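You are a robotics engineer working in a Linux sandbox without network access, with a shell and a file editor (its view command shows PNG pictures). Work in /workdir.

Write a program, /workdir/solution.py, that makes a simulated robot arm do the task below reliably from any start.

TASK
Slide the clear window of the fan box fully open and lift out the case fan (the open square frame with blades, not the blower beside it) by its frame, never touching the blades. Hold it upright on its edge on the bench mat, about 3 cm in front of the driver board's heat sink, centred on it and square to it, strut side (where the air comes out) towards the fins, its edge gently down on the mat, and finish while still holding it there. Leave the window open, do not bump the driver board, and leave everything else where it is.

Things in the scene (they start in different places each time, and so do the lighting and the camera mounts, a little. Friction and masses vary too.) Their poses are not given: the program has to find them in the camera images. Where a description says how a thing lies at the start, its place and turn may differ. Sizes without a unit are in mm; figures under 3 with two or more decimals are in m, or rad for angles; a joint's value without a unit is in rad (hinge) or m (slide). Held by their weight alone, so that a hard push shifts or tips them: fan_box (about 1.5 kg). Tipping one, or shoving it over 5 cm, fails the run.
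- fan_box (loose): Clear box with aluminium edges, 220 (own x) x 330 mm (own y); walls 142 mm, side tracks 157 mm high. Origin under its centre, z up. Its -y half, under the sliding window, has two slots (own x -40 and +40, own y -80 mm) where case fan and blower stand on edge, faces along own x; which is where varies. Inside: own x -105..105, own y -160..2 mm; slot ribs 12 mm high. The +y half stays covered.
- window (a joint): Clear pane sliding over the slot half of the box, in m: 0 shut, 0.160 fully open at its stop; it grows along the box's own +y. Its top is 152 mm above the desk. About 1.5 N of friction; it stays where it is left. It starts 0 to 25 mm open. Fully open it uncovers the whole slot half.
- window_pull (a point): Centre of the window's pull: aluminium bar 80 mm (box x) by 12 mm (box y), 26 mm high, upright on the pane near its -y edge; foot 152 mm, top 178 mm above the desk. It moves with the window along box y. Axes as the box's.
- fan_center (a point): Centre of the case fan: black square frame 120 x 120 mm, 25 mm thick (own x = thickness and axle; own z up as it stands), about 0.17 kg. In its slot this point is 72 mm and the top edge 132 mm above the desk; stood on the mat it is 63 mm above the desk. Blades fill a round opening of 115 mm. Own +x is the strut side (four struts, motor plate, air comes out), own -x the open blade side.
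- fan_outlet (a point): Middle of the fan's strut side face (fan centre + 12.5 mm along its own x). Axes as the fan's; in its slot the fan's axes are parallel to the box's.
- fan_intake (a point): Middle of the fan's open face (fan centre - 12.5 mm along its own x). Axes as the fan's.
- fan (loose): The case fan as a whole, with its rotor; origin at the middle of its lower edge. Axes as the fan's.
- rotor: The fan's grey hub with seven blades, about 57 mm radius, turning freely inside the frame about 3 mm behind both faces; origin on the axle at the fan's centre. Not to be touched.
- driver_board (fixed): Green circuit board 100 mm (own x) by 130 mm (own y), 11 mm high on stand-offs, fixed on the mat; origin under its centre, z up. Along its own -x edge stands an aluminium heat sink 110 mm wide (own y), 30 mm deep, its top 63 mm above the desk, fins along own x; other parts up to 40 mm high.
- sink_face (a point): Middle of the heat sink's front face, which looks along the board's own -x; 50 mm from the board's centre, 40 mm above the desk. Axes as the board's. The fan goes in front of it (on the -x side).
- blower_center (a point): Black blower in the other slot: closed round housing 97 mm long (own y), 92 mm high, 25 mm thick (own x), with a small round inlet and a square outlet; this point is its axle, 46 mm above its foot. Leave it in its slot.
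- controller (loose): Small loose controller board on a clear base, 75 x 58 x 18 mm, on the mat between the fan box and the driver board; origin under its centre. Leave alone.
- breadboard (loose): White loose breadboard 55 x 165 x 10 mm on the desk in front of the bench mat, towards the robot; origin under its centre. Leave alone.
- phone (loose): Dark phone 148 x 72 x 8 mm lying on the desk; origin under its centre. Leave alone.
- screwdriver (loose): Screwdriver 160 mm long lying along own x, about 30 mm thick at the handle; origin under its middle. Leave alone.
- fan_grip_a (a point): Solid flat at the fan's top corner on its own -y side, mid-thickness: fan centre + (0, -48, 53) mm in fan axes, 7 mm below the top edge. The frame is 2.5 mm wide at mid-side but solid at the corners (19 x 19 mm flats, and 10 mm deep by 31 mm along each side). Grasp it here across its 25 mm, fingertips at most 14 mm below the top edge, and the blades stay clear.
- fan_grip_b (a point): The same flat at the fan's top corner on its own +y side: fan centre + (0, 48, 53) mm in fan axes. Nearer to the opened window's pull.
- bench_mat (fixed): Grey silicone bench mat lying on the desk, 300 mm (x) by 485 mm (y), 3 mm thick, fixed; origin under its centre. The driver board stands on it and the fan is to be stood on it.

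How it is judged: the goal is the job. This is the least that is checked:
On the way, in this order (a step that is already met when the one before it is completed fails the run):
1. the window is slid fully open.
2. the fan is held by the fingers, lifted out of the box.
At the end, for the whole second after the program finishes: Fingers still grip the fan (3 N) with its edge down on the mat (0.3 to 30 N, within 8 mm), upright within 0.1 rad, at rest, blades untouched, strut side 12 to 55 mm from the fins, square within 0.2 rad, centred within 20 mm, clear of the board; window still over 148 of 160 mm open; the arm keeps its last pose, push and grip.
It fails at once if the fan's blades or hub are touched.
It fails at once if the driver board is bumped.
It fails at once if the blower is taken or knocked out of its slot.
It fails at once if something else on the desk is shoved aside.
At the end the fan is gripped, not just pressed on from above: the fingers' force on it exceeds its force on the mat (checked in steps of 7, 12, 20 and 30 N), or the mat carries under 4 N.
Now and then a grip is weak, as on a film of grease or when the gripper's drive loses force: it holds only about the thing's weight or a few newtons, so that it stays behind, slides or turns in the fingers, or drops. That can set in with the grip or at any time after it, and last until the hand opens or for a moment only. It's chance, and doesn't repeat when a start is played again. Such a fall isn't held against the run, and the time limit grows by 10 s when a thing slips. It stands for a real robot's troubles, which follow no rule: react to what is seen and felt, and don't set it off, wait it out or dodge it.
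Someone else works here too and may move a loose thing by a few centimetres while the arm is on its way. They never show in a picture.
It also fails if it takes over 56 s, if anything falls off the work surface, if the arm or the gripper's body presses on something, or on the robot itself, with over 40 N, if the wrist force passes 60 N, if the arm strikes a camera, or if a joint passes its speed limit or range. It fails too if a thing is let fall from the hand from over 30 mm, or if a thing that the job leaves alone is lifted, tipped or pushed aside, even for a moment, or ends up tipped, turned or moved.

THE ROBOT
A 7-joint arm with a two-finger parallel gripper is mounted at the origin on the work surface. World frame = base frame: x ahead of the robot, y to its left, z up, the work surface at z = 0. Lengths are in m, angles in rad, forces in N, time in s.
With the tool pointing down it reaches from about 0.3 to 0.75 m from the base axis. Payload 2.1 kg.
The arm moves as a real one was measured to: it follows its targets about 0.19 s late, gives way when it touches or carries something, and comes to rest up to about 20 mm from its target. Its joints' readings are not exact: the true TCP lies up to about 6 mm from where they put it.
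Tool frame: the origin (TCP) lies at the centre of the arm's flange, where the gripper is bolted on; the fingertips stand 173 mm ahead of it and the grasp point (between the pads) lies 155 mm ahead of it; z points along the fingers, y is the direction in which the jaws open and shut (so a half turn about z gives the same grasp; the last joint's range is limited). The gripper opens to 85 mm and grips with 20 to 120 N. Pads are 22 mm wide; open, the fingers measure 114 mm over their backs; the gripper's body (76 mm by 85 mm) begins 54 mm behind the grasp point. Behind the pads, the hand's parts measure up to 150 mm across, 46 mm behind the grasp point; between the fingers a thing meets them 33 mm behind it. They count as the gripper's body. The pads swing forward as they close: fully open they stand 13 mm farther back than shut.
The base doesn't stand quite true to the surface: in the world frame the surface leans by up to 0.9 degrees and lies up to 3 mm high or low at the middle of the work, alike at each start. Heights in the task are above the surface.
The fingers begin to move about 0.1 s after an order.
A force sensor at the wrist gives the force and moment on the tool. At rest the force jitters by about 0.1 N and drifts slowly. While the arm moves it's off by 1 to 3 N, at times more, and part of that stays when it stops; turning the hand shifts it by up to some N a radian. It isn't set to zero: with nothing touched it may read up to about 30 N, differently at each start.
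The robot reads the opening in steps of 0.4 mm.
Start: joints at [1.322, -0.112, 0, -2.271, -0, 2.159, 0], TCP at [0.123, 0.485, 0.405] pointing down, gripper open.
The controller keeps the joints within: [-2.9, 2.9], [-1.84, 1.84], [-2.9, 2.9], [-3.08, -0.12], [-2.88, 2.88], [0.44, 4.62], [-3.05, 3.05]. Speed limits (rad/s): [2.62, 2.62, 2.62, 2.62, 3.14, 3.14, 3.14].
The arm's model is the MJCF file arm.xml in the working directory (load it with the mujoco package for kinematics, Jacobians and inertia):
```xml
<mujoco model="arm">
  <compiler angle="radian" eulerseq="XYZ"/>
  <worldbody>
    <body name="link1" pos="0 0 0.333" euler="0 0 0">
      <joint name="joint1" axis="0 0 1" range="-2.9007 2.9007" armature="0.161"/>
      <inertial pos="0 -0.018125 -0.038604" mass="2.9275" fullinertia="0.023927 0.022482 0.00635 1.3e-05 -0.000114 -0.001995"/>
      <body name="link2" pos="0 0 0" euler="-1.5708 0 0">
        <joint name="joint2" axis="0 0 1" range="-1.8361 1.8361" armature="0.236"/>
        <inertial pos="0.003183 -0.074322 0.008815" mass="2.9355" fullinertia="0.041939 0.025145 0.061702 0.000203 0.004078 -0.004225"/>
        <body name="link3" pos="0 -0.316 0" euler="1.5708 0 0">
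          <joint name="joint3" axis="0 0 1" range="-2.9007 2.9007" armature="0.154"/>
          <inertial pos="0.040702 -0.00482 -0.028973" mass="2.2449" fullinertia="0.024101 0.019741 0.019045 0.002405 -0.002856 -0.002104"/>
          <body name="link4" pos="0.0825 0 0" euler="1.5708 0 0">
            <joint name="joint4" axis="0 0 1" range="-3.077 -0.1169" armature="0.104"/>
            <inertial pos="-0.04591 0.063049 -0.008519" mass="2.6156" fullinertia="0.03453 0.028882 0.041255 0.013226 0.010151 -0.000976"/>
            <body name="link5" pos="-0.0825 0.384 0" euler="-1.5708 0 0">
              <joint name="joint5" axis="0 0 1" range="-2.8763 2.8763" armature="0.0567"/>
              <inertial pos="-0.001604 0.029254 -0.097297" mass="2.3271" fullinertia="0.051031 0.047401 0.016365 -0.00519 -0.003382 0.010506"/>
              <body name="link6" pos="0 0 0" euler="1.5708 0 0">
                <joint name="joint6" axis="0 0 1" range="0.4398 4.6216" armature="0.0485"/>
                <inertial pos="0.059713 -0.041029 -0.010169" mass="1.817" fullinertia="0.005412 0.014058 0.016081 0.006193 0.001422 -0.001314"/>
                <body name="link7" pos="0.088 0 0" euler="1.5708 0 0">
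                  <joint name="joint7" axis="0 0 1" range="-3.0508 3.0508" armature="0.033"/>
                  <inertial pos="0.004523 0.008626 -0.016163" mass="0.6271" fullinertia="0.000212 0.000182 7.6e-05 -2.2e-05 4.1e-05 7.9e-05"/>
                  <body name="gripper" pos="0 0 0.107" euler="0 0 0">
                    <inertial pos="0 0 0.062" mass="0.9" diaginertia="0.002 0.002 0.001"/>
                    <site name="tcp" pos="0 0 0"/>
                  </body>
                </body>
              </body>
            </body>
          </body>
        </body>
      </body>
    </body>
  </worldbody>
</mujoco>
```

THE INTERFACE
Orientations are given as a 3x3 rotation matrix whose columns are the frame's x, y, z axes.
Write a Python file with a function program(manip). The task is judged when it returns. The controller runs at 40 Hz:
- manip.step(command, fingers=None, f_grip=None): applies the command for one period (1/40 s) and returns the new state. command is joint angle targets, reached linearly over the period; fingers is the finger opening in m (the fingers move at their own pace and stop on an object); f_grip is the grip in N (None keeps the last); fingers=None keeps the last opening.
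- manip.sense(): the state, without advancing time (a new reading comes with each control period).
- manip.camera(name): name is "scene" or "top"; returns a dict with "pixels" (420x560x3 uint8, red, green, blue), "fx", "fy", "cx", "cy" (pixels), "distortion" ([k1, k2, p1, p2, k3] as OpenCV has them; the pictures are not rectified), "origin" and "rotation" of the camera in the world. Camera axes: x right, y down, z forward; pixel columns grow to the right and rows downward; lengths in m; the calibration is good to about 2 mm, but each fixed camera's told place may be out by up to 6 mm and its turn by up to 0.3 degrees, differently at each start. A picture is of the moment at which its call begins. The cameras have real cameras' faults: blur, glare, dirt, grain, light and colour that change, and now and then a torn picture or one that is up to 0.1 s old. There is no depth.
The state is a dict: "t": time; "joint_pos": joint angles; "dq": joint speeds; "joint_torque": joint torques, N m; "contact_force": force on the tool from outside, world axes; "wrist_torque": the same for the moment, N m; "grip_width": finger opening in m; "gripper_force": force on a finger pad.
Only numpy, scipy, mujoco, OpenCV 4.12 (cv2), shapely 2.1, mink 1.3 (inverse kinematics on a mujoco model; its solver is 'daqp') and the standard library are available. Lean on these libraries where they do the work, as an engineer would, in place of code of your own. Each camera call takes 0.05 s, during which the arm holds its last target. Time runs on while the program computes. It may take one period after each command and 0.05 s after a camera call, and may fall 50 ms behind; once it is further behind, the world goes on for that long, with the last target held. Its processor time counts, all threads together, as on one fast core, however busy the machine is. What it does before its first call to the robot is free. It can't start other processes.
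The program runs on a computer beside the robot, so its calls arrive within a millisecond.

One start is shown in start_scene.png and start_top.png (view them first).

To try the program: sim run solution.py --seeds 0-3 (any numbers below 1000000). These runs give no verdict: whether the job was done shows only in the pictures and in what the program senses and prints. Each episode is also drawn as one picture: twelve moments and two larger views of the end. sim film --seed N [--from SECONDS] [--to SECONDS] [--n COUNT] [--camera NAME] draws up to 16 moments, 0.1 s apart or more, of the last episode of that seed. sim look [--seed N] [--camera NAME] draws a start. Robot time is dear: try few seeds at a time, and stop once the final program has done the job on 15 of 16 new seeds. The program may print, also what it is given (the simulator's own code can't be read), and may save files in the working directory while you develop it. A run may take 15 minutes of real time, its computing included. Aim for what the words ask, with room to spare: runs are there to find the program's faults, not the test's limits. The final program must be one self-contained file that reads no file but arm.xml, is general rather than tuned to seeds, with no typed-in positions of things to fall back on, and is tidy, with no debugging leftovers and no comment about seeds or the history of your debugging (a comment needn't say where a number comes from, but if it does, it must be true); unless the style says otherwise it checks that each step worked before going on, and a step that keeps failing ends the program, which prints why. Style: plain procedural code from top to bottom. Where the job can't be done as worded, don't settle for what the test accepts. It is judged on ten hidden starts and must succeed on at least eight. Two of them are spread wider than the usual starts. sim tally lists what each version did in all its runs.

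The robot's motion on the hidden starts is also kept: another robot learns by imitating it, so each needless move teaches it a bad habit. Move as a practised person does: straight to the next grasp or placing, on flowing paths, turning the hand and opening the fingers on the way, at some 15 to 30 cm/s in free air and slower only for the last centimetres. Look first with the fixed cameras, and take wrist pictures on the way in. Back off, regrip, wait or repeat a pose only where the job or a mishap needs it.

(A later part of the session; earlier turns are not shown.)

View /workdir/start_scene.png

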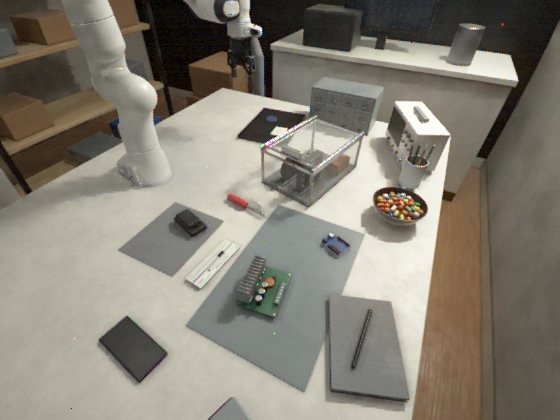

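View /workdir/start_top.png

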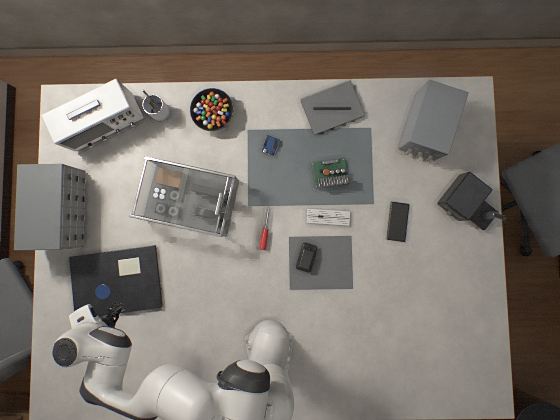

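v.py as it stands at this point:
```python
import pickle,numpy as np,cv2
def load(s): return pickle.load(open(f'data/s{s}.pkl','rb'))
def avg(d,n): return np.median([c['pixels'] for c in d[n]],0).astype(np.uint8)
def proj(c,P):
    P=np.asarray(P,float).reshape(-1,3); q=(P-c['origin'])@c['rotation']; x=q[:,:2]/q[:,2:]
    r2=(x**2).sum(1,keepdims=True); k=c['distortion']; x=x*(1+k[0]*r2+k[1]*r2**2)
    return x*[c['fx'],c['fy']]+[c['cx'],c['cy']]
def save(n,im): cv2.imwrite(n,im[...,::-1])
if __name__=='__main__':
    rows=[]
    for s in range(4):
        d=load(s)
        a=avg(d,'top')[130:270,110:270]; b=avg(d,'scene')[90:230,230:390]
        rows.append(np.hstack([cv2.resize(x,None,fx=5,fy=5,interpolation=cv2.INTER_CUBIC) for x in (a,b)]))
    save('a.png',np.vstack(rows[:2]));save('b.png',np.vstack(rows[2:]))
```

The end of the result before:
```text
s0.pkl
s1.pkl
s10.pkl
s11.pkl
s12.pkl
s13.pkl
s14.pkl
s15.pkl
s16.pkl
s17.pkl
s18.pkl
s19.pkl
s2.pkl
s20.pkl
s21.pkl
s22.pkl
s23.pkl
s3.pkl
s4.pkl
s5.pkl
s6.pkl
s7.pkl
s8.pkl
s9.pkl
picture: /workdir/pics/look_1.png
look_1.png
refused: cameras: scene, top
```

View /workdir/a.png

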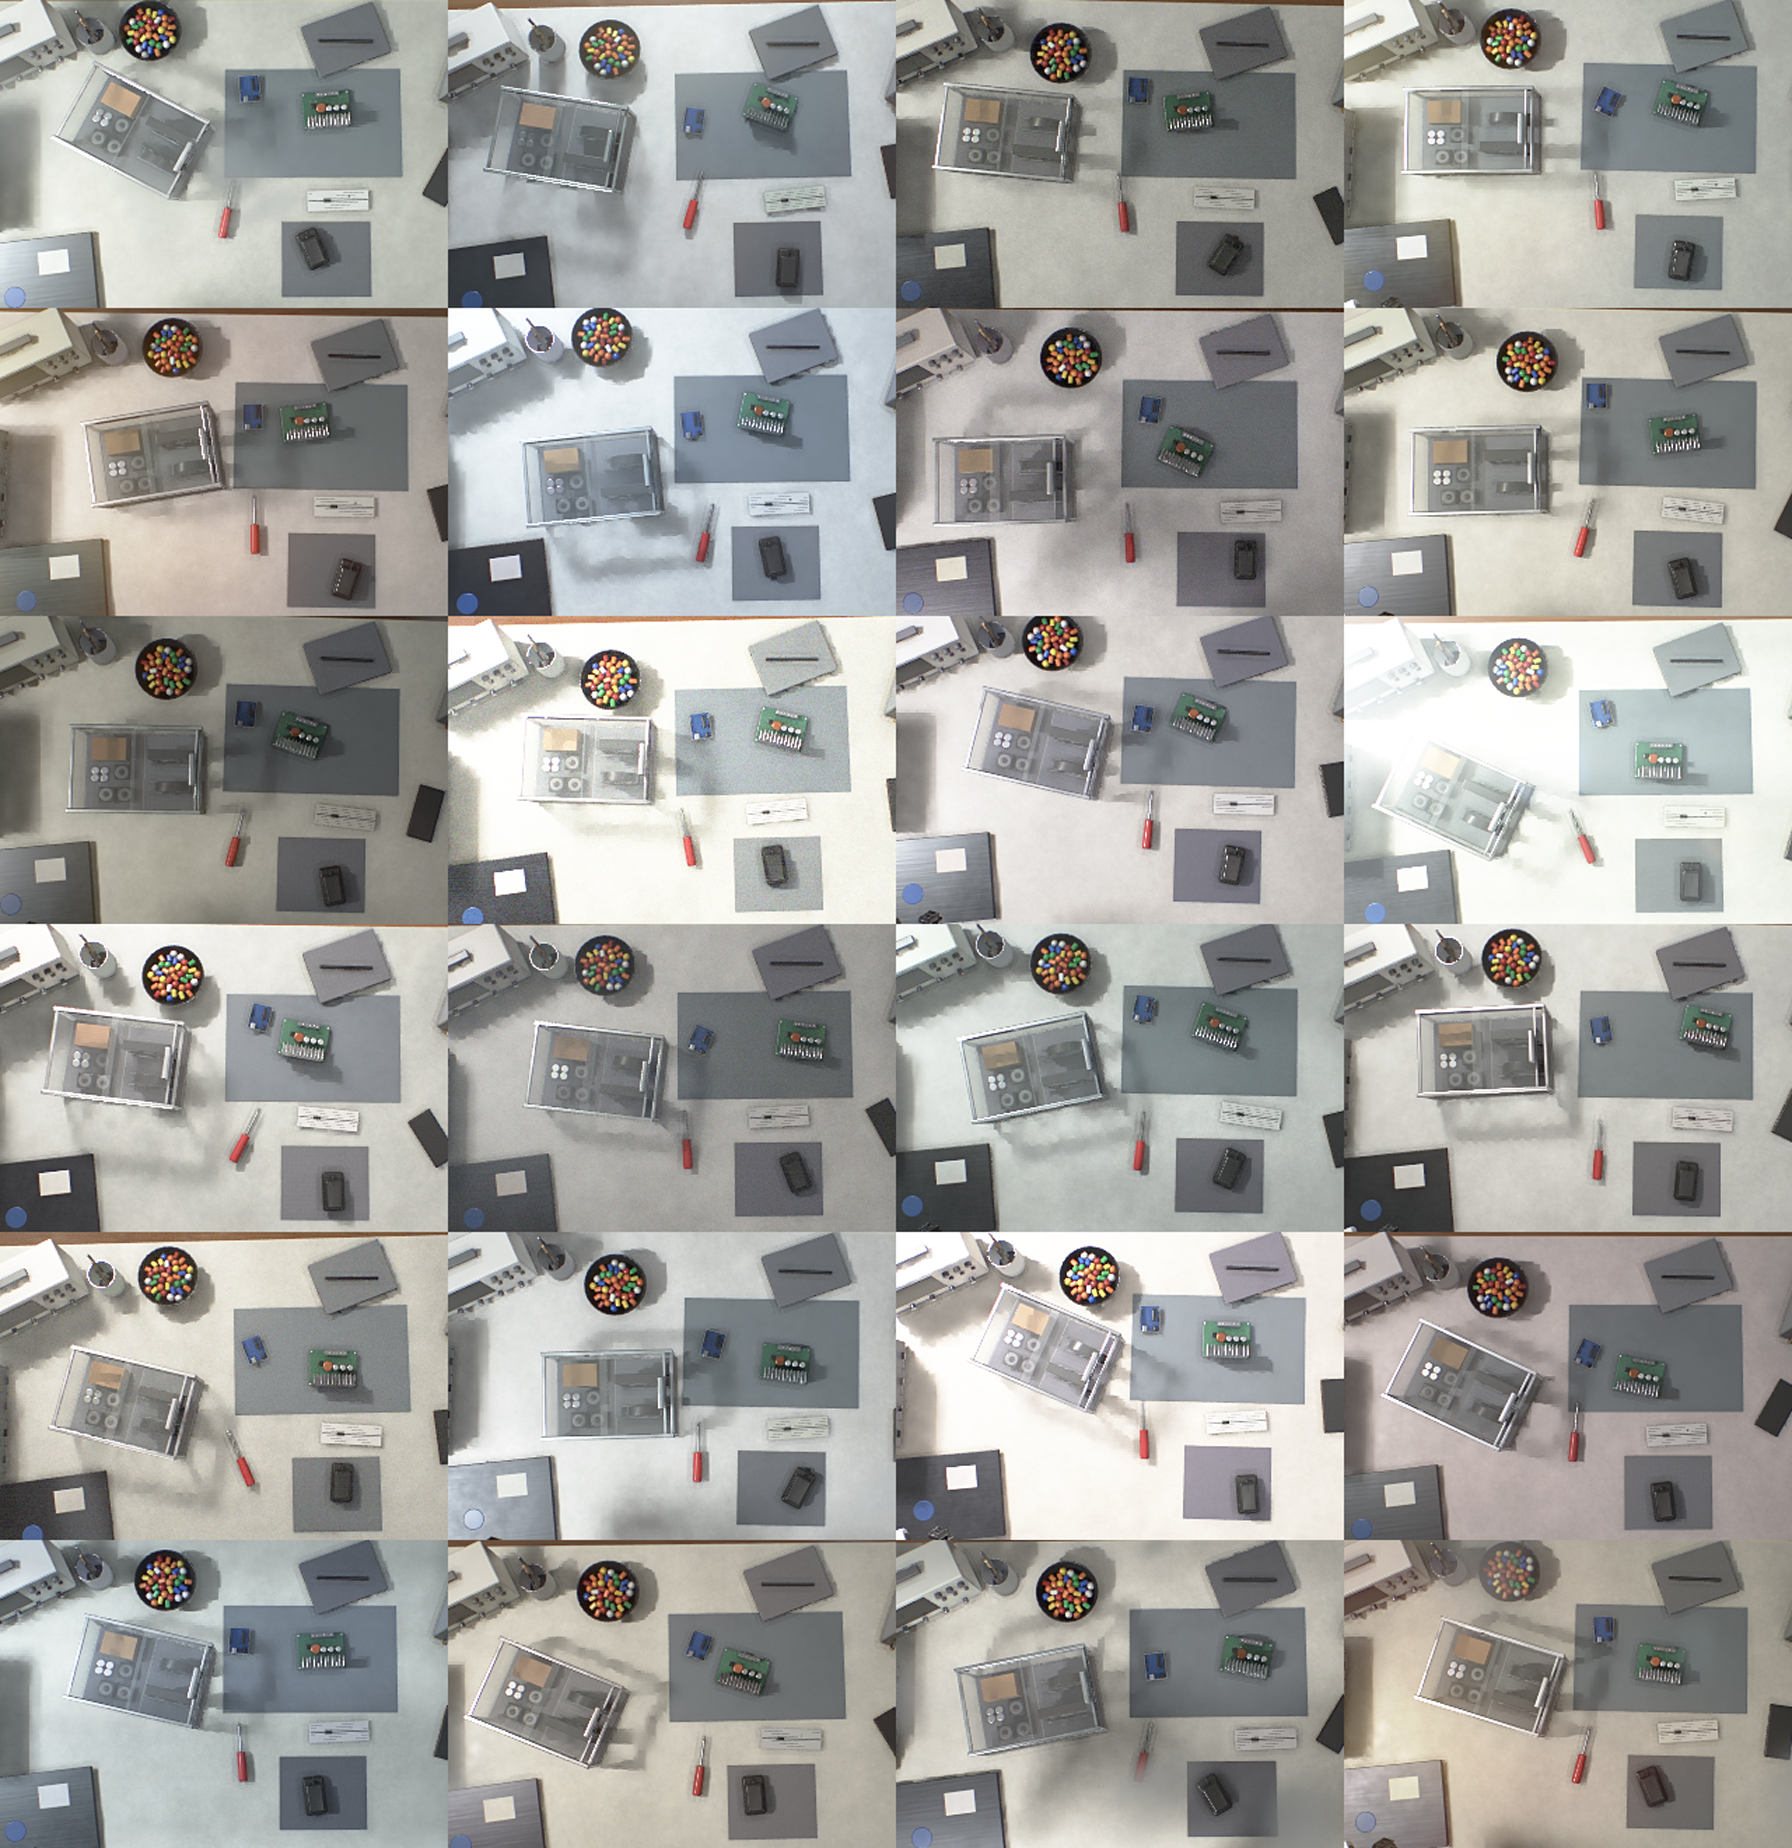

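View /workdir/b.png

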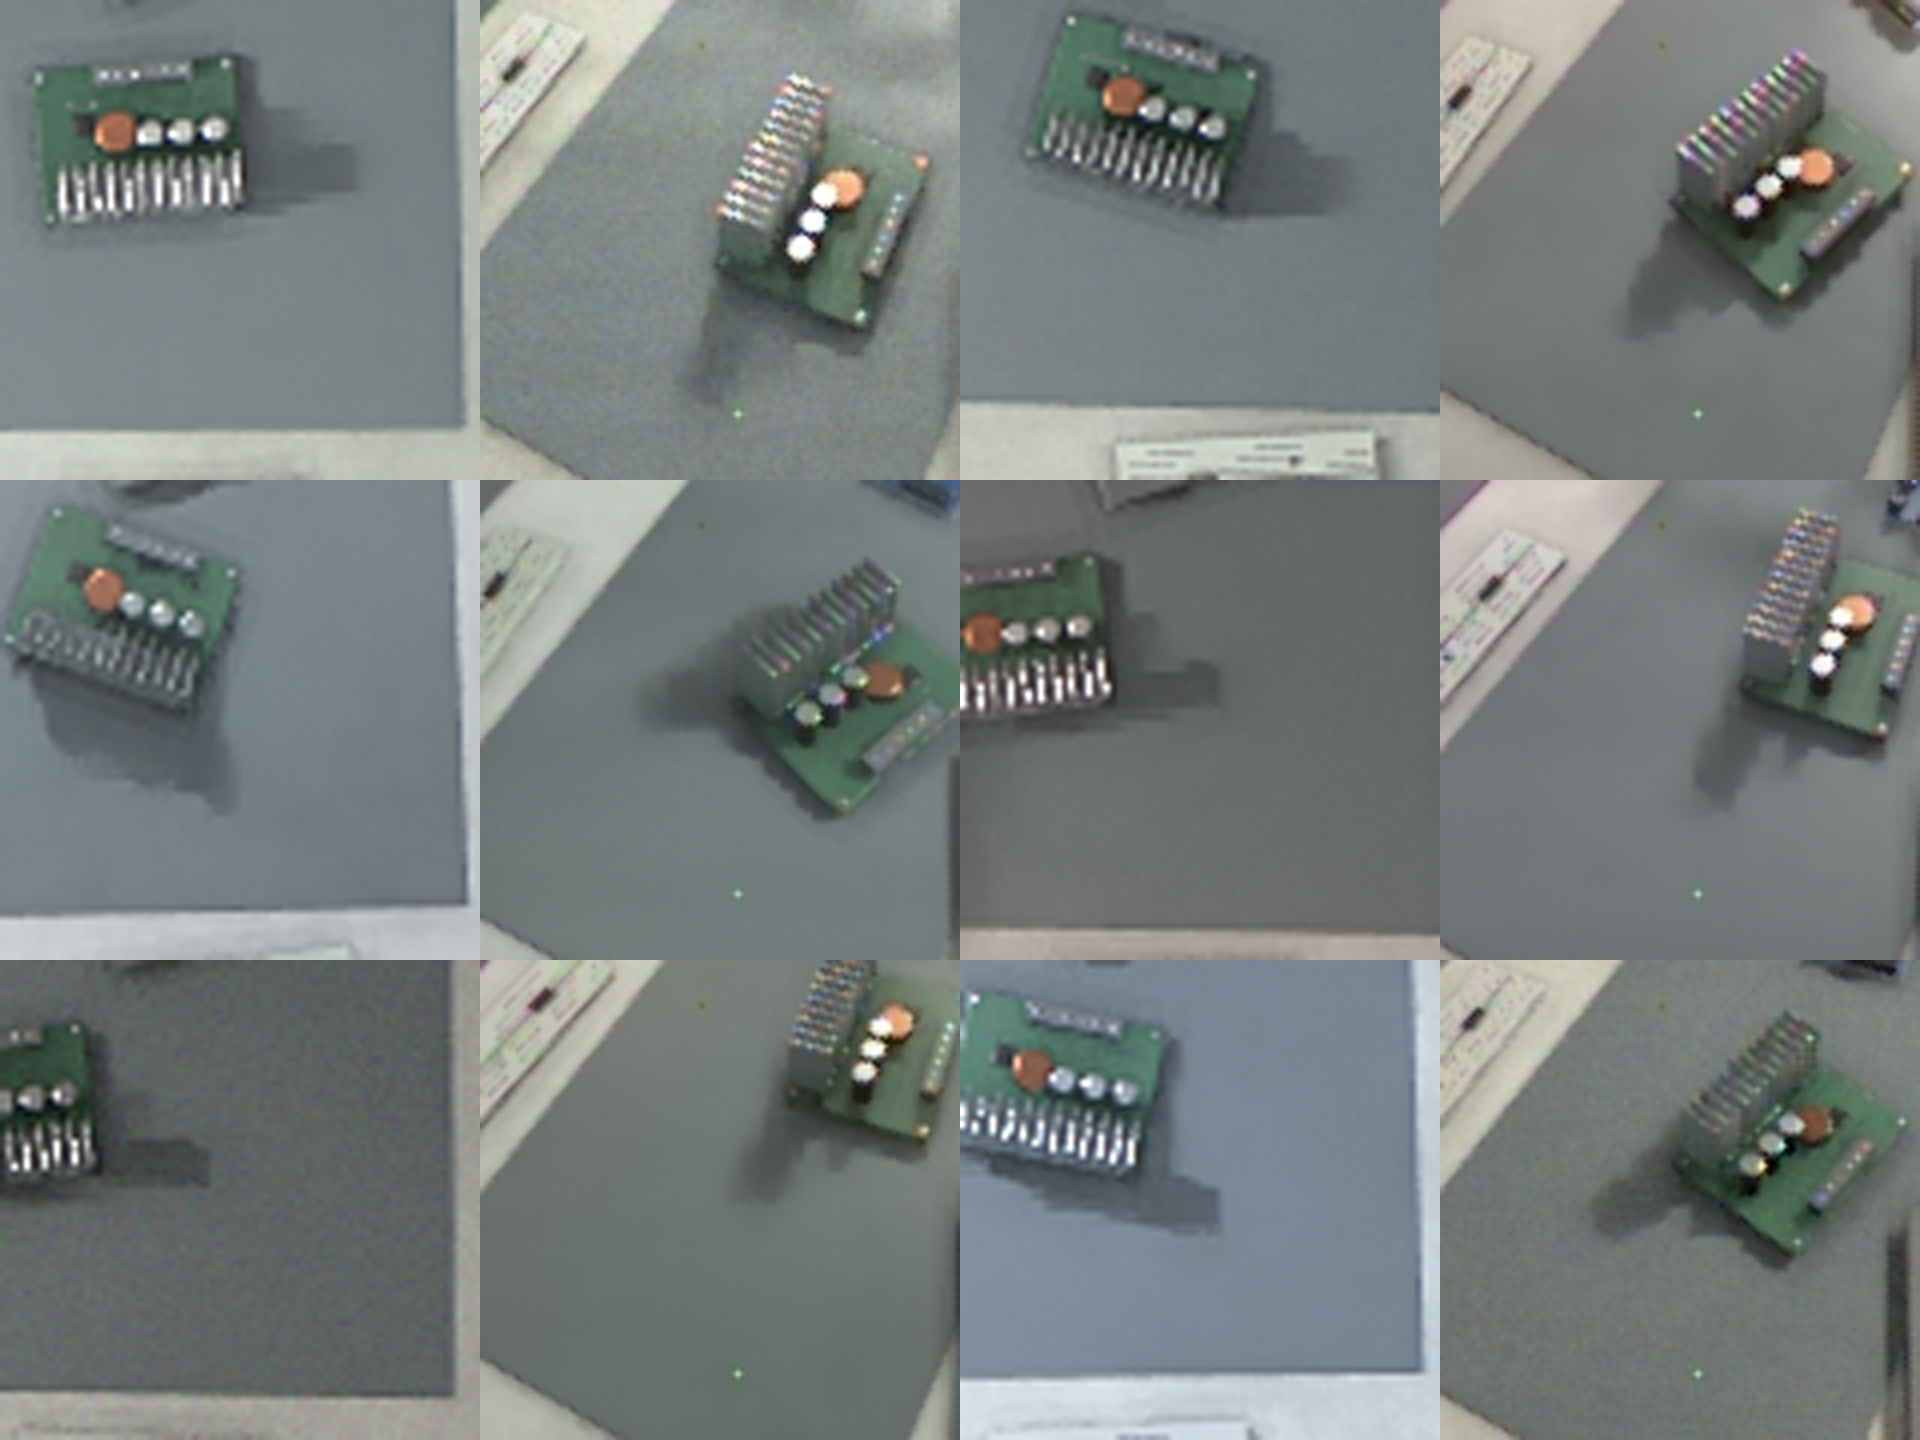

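```bash
cd /workdir; cat > p0.py <<'E'
from v import *
from scipy.optimize import minimize
from scipy.ndimage import map_coordinates
def W(p,P):
    c,s=np.cos(p[2]),np.sin(p[2]); P=np.asarray(P,float)
    return P@np.array([[c,s,0],[-s,c,0],[0,0,1]])+[p[0],p[1],0]
def rect(c,im,P):
    uv=proj(c,P).reshape(P.shape[:2]+(2,)).astype(np.float32)
    return cv2.remap(im,uv,None,cv2.INTER_CUBIC)
def grid(x0,x1,y0,y1,z,st):
    X,Y=np.meshgrid(np.arange(x1,x0,-st),np.arange(y1,y0,-st),indexing='ij'); return np.dstack([X,Y,X*0+z])
segs=[[(sx*.107,-.16,.155),(sx*.107,.16,.155)] for sx in(-1,1)]+[[(-.1,sy*.162,.142),(.1,sy*.162,.142)] for sy in(-1,1)]+[[(-.1,sy*.165,.005),(.1,sy*.165,.005)] for sy in(-1,1)]
segs=np.array(segs);t=np.linspace(0,1,25)[None,:,None]
P=(segs[:,:1]*(1-t)+segs[:,1:]*t).reshape(-1,3);D=np.repeat(segs[:,1]-segs[:,0],25,0)*.01
def score(p,c,G):
    a=proj(c,W(p,P));d=proj(c,W(p,P+D))-a;d/=np.linalg.norm(d,axis=1,keepdims=True)
    g=[map_coordinates(x,a.T[::-1],order=1) for x in G]
    return np.mean(-(g[0]*(d[:,0]**2-d[:,1]**2)+g[1]*2*d[:,0]*d[:,1]))
if __name__=='__main__':
  out={}
  for s in range(24):
    d=load(s);c=d['top'][0];im=avg(d,'top')
    g=grid(.3,.72,.1,.6,.05,.002);r=rect(c,im,g).astype(np.float32)
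    o=cv2.blur((r[...,0]-r[...,2]),(25,25));i=np.unravel_index(o.argmax(),o.shape);cen=g[i]
    y=cv2.GaussianBlur(im.mean(2),(0,0),.6);gy,gx=np.gradient(y);m=gx**2+gy**2+25
    G=[cv2.GaussianBlur(x/m,(0,0),1) for x in (gx*gx-gy*gy,2*gx*gy)]
    best=[]
    for a in np.arange(-.7,.4,.05):
      for dx in (.04,.05,.06):
       for dy in (.07,.08,.09,.1):
        p=np.r_[(cen-W([0,0,a],[dx,dy,0]))[:2],a];best.append((score(p,c,G),p))
    p=max(best,key=lambda b:b[0])[1]
    r=minimize(lambda q:-score(q,c,G),p,method='Nelder-Mead',options=dict(initial_simplex=p+np.vstack([np.zeros(3),np.diag([.004,.004,.02])])))
    out[s]=r.x;print(s,r.x.round(4),round(r.fun,3),W([0,0,-r.x[2]],cen-[*r.x[:2],0]).round(4))
  pickle.dump(out,open('box0.pkl','wb'))
  ims=[]
  for z in (.008,.05,.155):
    A=np.mean([rect(load(s)['top'][0],avg(load(s),'top'),W(out[s],grid(-.15,.15,-.22,.22,z,.0005))) for s in range(24)],0)
    ims.append(np.clip((A-70)*1.7,0,255))
  save('a.png',np.vstack(ims).astype(np.uint8))
E
python p0.py
```

View /workdir/a.png

```text
0 [ 0.6226  0.2957 -0.4871] -0.531 [0.0681 0.0794 0.05  ]
1 [ 0.5964  0.3754 -0.1963] -0.606 [0.0616 0.1087 0.05  ]
2 [ 0.6103  0.3627 -0.0874] -0.608 [0.0581 0.1128 0.05  ]
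3 [0.5877 0.3465 0.0242] -0.687 [0.065  0.1099 0.05  ]
4 [0.5689 0.2704 0.1754] -0.636 [0.0653 0.1099 0.05  ]
5 [0.5103 0.2769 0.0915] -0.598 [0.0663 0.0914 0.05  ]
6 [0.5112 0.362  0.0441] -0.668 [0.0582 0.0775 0.05  ]
7 [0.523  0.3589 0.064 ] -0.501 [0.0597 0.0715 0.05  ]
8 [0.5519 0.2815 0.0081] -0.574 [0.057 0.112 0.05 ]
9 [ 0.5999  0.2958 -0.0629] -0.533 [0.0629 0.0843 0.05  ]
10 [ 0.5989  0.2776 -0.204 ] -0.546 [0.054  0.1096 0.05  ]
11 [ 0.4889  0.3888 -0.4448] -0.414 [0.0591 0.0738 0.05  ]
12 [ 0.604   0.3484 -0.1354] -0.635 [0.0627 0.1031 0.05  ]
13 [ 0.5756  0.2773 -0.1351] -0.613 [0.0565 0.077  0.05  ]
14 [0.5479 0.2976 0.2211] -0.646 [0.0656 0.082  0.05  ]
15 [0.605  0.3156 0.0488] -0.721 [0.0624 0.1095 0.05  ]
16 [ 0.5294  0.3388 -0.2766] -0.565 [0.0593 0.1012 0.05  ]
17 [0.5141 0.2577 0.0321] -0.666 [0.0604 0.0764 0.05  ]
18 [ 0.6227  0.2858 -0.3885] -0.581 [0.0718 0.0815 0.05  ]
19 [ 0.5684  0.3417 -0.435 ] -0.65 [0.0581 0.0781 0.05  ]
20 [ 0.5964  0.2694 -0.2292] -0.52 [0.0637 0.0771 0.05  ]
21 [ 0.5593  0.3805 -0.41  ] -0.635 [0.0582 0.0836 0.05  ]
22 [0.5448 0.3185 0.1876] -0.602 [0.058 0.074 0.05 ]
23 [ 0.5774  0.2714 -0.2912] -0.624 [0.0592 0.0831 0.05  ]
```

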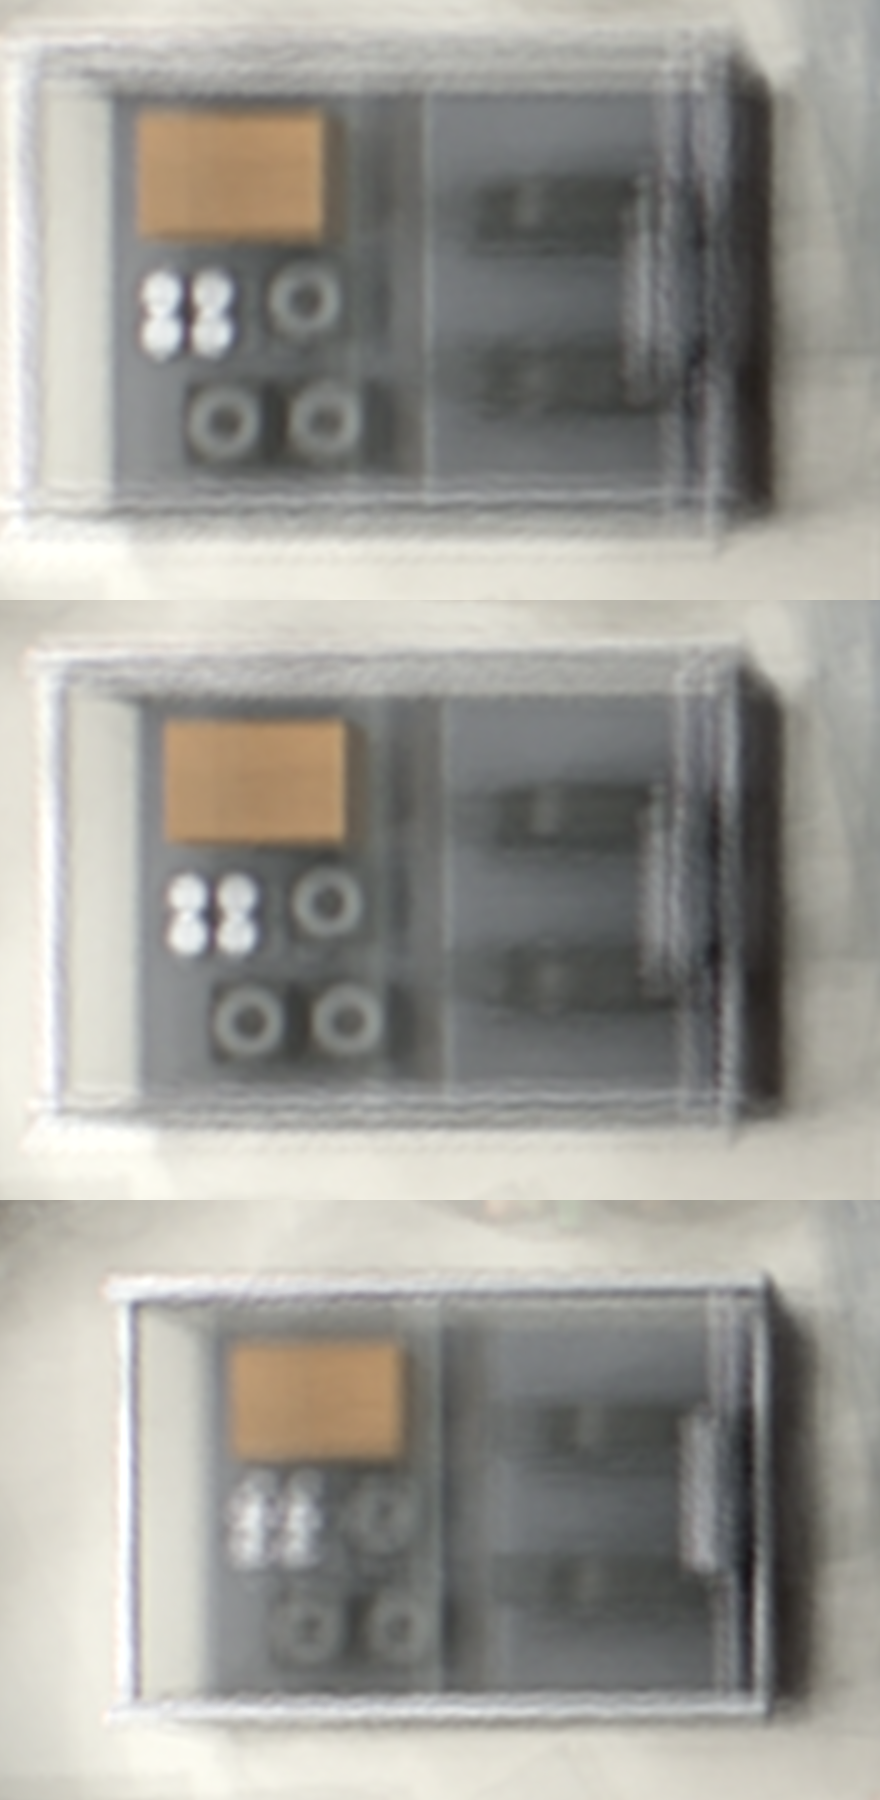

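```bash
cd /workdir; cat > p1.py <<'E'
from p0 import *
def mk(segs,st=.008):
    P=[];D=[]
    for a,b in np.array(segs,float):
        L=np.linalg.norm(b-a);n=max(2,int(L/st));t=(np.arange(n)+.5)[:,None]/n
        P.append(a+(b-a)*t);D.append(np.tile((b-a)/L*.002,(n,1)))
    return np.vstack(P),np.vstack(D)
def rec(x0,x1,y0,y1,z): 
    c=[(x0,y0,z),(x1,y0,z),(x1,y1,z),(x0,y1,z)];return [[c[i],c[(i+1)%4]] for i in range(4)]
BOX=mk([[(sx*.106,-.165,.155),(sx*.106,.165,.155)] for sx in(-1,1)]+[[(-.1,sy*.161,.141),(.1,sy*.161,.141)] for sy in(-1,1)]+rec(-.11,.11,-.165,.165,.003)+rec(.03,.09,.0475,.1375,.05)+[[(sx*.107,sy*.162,0),(sx*.107,sy*.162,.14)] for sx in(-1,1) for sy in(-1,1)])
BRD=mk(rec(-.05,.05,-.065,.065,.012)[:3]+rec(-.05,-.02,-.055,.055,.063)[::2],.004)
def sc(p,c,G,M):
    P,D=M
    a=proj(c,W(p,P));d=proj(c,W(p,P+D))-a;L=np.linalg.norm(d,axis=1,keepdims=True);d/=L
    g=[map_coordinates(x,a.T[::-1],order=1) for x in G]
    return np.average(-(g[0]*(d[:,0]**2-d[:,1]**2)+g[1]*2*d[:,0]*d[:,1]),weights=L[:,0])
def field(im,b=1):
    y=cv2.GaussianBlur(im.mean(2),(0,0),.6);gy,gx=np.gradient(y);m=gx**2+gy**2+25
    return [cv2.GaussianBlur(x/m,(0,0),b) for x in (gx*gx-gy*gy,2*gx*gy)]
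def fit(p,f):
    r=minimize(lambda q:-f(q),p,method='Nelder-Mead',options=dict(initial_simplex=p+np.vstack([np.zeros(3),np.diag([.004,.004,.02])])));return r.x,-r.fun
if __name__=='__main__':
  b0=pickle.load(open('box0.pkl','rb'));out={};A=[0]*3
  for s in range(24):
    d=load(s);o={}
    for n in('top','scene'):
        c=d[n][0];G=field(avg(d,n));f=lambda q:sc(q,c,G,BOX)
        p=max([b0[s]+[a,b,0] for a in np.arange(-.02,.021,.004) for b in np.arange(-.02,.021,.004)],key=f)
        o[n]=fit(p,f)
    out[s]=o;print(s,o['top'][0].round(4),((o['scene'][0]-o['top'][0])*1000).round(1),round(o['top'][1],2),round(o['scene'][1],2))
    g=grid(-.02,.2,-.2,.2,0,.0005)
    pl=[np.dstack([-g[...,1],g[...,2]-.162,g[...,0]]),np.dstack([g[...,2]+.108,-g[...,1],g[...,0]]),grid(-.15,.15,-.2,.2,.155,.0005)]
    for i in range(3):A[i]=A[i]+rect(c,avg(d,'scene'),W(o['scene'][0],pl[i]))/24
  save('a.png',np.clip((np.vstack(A)-50)*1.5,0,255).astype(np.uint8));pickle.dump(out,open('box1.pkl','wb'))
E
python p1.py
```

View /workdir/a.png

```text
0 [ 0.6194  0.2978 -0.497 ] [-7.6 -1.4 15.6] 0.57 0.5
1 [ 0.5972  0.3759 -0.2016] [  9.2 -14.7  15.9] 0.53 0.41
2 [ 0.6096  0.3632 -0.0882] [-8.9 -4.   5.4] 0.58 0.44
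3 [0.5897 0.3465 0.0313] [-2.5 -5.9 24.2] 0.61 0.5
4 [0.5727 0.2712 0.1729] [-3.   1.7 19.1] 0.6 0.49
5 [0.5126 0.2776 0.0845] [-2.5 -3.2 19.9] 0.54 0.49
6 [0.5105 0.3641 0.036 ] [0.9 1.3 5.8] 0.61 0.46
7 [0.5207 0.3601 0.0548] [ -0.7 -39.9  -7.5] 0.45 0.46
8 [ 5.524e-01  2.818e-01 -3.000e-04] [  2.3 -11.2  21.6] 0.48 0.47
9 [ 0.6015  0.2958 -0.0633] [-11.3   1.7  22.9] 0.52 0.45
10 [ 0.5985  0.278  -0.2007] [ -2.5   0.9 -13.6] 0.49 0.51
11 [ 0.4884  0.389  -0.4384] [  5.8  -6.8 -10.4] 0.37 0.45
12 [ 0.61    0.3493 -0.117 ] [ -3.2 -16.9   4.1] 0.57 0.41
13 [ 0.5795  0.277  -0.1207] [-10.6  -3.9 -12.9] 0.54 0.5
14 [0.5495 0.2982 0.2162] [ 2.7 -0.9 13.4] 0.61 0.51
15 [0.6058 0.3162 0.0477] [ 3.  -8.7 22.6] 0.65 0.47
16 [ 0.5307  0.3385 -0.2663] [ 8.4  4.4 21.3] 0.55 0.45
17 [0.5166 0.2582 0.0409] [  6.8 -10.6  13.1] 0.58 0.49
18 [ 0.6245  0.2854 -0.3957] [ 5.7 -5.1 22.4] 0.55 0.46
19 [ 0.5665  0.3422 -0.4302] [-3.5 -7.3  5.4] 0.59 0.53
20 [ 0.6036  0.2685 -0.2193] [  3.1  -3.  -31.4] 0.5 0.5
21 [ 0.5559  0.3825 -0.4173] [-7.2 -4.1 10.1] 0.56 0.41
22 [0.5424 0.318  0.1939] [-1.6 -4.6  7. ] 0.54 0.5
23 [ 0.5783  0.2714 -0.2845] [-2.1  3.6 12.9] 0.61 0.53
```

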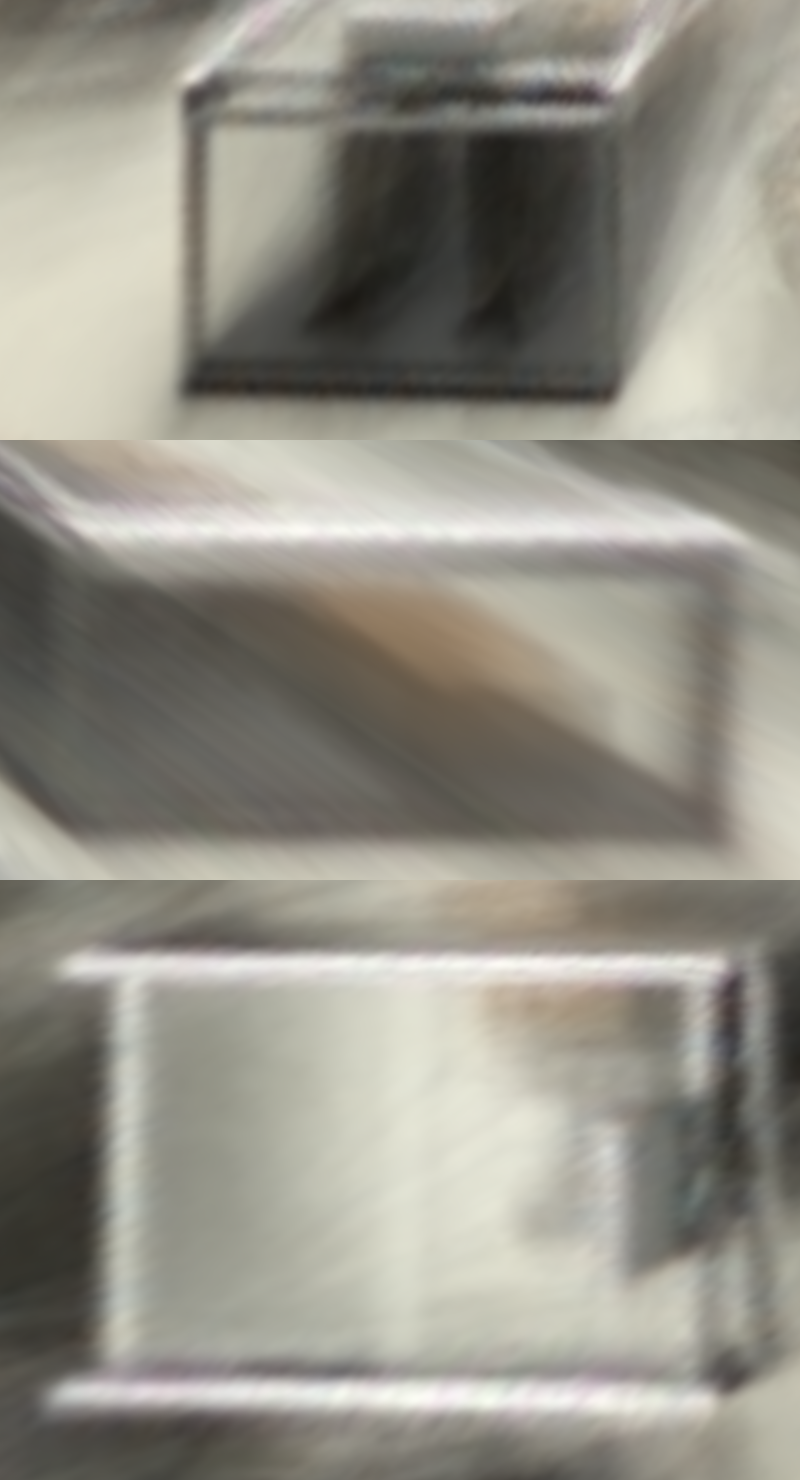

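```bash
cd /workdir; cat > e1.py <<'E'
import pickle, numpy as np, mujoco
from scipy.spatial.transform import Rotation as Ro
m=mujoco.MjModel.from_xml_path('arm.xml');d=mujoco.MjData(m)
def fk(q):
    d.qpos[:]=q;mujoco.mj_kinematics(m,d);mujoco.mj_comPos(m,d);R=d.site_xmat[0].reshape(3,3).copy();return d.site_xpos[0]+R[:,2]*.173,R
def RR(y):
    y+=np.pi/2;return np.array([[np.cos(y),np.sin(y),0],[np.sin(y),-np.cos(y),0],[0,0,-1]])
def ik(q,x):
    q=q.copy()
    for i in range(3):
        p,R=fk(q);J=np.zeros((6,7));mujoco.mj_jac(m,d,J[:3],J[3:],p,m.nbody-1)
        e=np.r_[x[:3]-p,Ro.from_matrix(RR(x[3])@R.T).as_rotvec()];Ji=np.linalg.pinv(J);n=np.zeros(7);n[2]=-.1*q[2]
        q+=Ji@e+n-Ji@J@n
    return q
def program(manip):
    s=manip.sense();q=s['joint_pos'].copy();p,R=fk(q);x=np.r_[p,np.arctan2(R[1,0],R[0,0])-np.pi/2];L=[];I=[]
    b=np.array([.589,.3455,.035]);c,n=np.cos(b[2]),np.sin(b[2])
    B=lambda u,v,z:np.array([b[0]+c*u-n*v,b[1]+n*u+c*v,z,b[2]])
    def st(xx,f=None):
        nonlocal q,x,s
        x=xx;q=ik(q,x);s=manip.step(q,f);L.append((x,q,s,fk(s['joint_pos'])))
    def mv(g,T,f=None,w=0):
        a=x.copy();N=int(T*40)
        for i in range(1,N+1):
            t=i/N;st(a+(g-a)*t**3*(10-15*t+6*t*t),f)
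        for i in range(int(w*40)):st(x)
    def pic(): I.append({n:[manip.camera(n)] for n in('top','scene')})
    def touch(dr,v,mx,th):
        f0=s['contact_force'].copy()
        for i in range(int(mx/v*40)):
            st(x+dr*v/40)
            if -(s['contact_force']-f0)@dr[:3]>th:break
        print(s['t'],x,fk(s['joint_pos'])[0],s['contact_force']-f0)
    mv(x,.5);mv(B(0,-.13,.225),2,.025,1.5);pic()
    touch(np.array([0,0,-1,0]),.02,.07,6);mv(x,.5)
    mv(B(0,-.13,.21),.6);mv(B(0,-.175,.21),.6);mv(B(0,-.175,.166),.8,w=1);pic()
    mv(B(0,-.03,.166),1.5);touch(np.array([-n,c,0,0]),.02,.07,7);mv(x,.4);pic()
    mv(x-np.array([-n,c,0,0])*.006,.4,w=.4);touch(np.array([0,0,-1,0]),.02,.04,6)
    mv(B(0,-.03,.19),.8);mv(B(-.04,-.032,.17),.8,.055,w=.8);pic();mv(B(-.04,-.128,.17),1,w=.8);pic()
    mv(B(-.04,-.128,.32),1);mv(np.array([.52,-.2,.15,-.2]),2,w=1.5);pic()
    pickle.dump((L,I),open('e1.pkl','wb'))
E
sim run e1.py --seeds 3; python -c "import matplotlib; print('mpl')"
```

```text
seed 3: ran (27.62 s)
  peaks (forces smoothed over 0.04 s; joint_speed as a share of its limit): {'wrist_N': 6.53, 'joint_speed': 0.41}
  printed:
    6.6 [0.59354907 0.21557962 0.175      0.035     ] [0.59125569 0.21466658 0.1778036 ] [-2.81458145 -1.12391266  7.83153822]
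    15.2 [0.58760029 0.3854755  0.166      0.035     ] [0.58665921 0.36895137 0.16134335] [ 1.46257062 -3.88763292 -0.14121734]
    17.325 [0.58781024 0.37947918 0.1495     0.035     ] [0.5842214  0.373202   0.15171107] [-0.21502681 -0.77552156  9.70943242]
seed 3 drawn, picture: /workdir/pics/film_25_3.png
1 run
Traceback (most recent call last):
  File "<string>", line 1, in <module>
    import matplotlib; print('mpl')
    ^^^^^^^^^^^^^^^^^
ModuleNotFoundError: No module named 'matplotlib'
```

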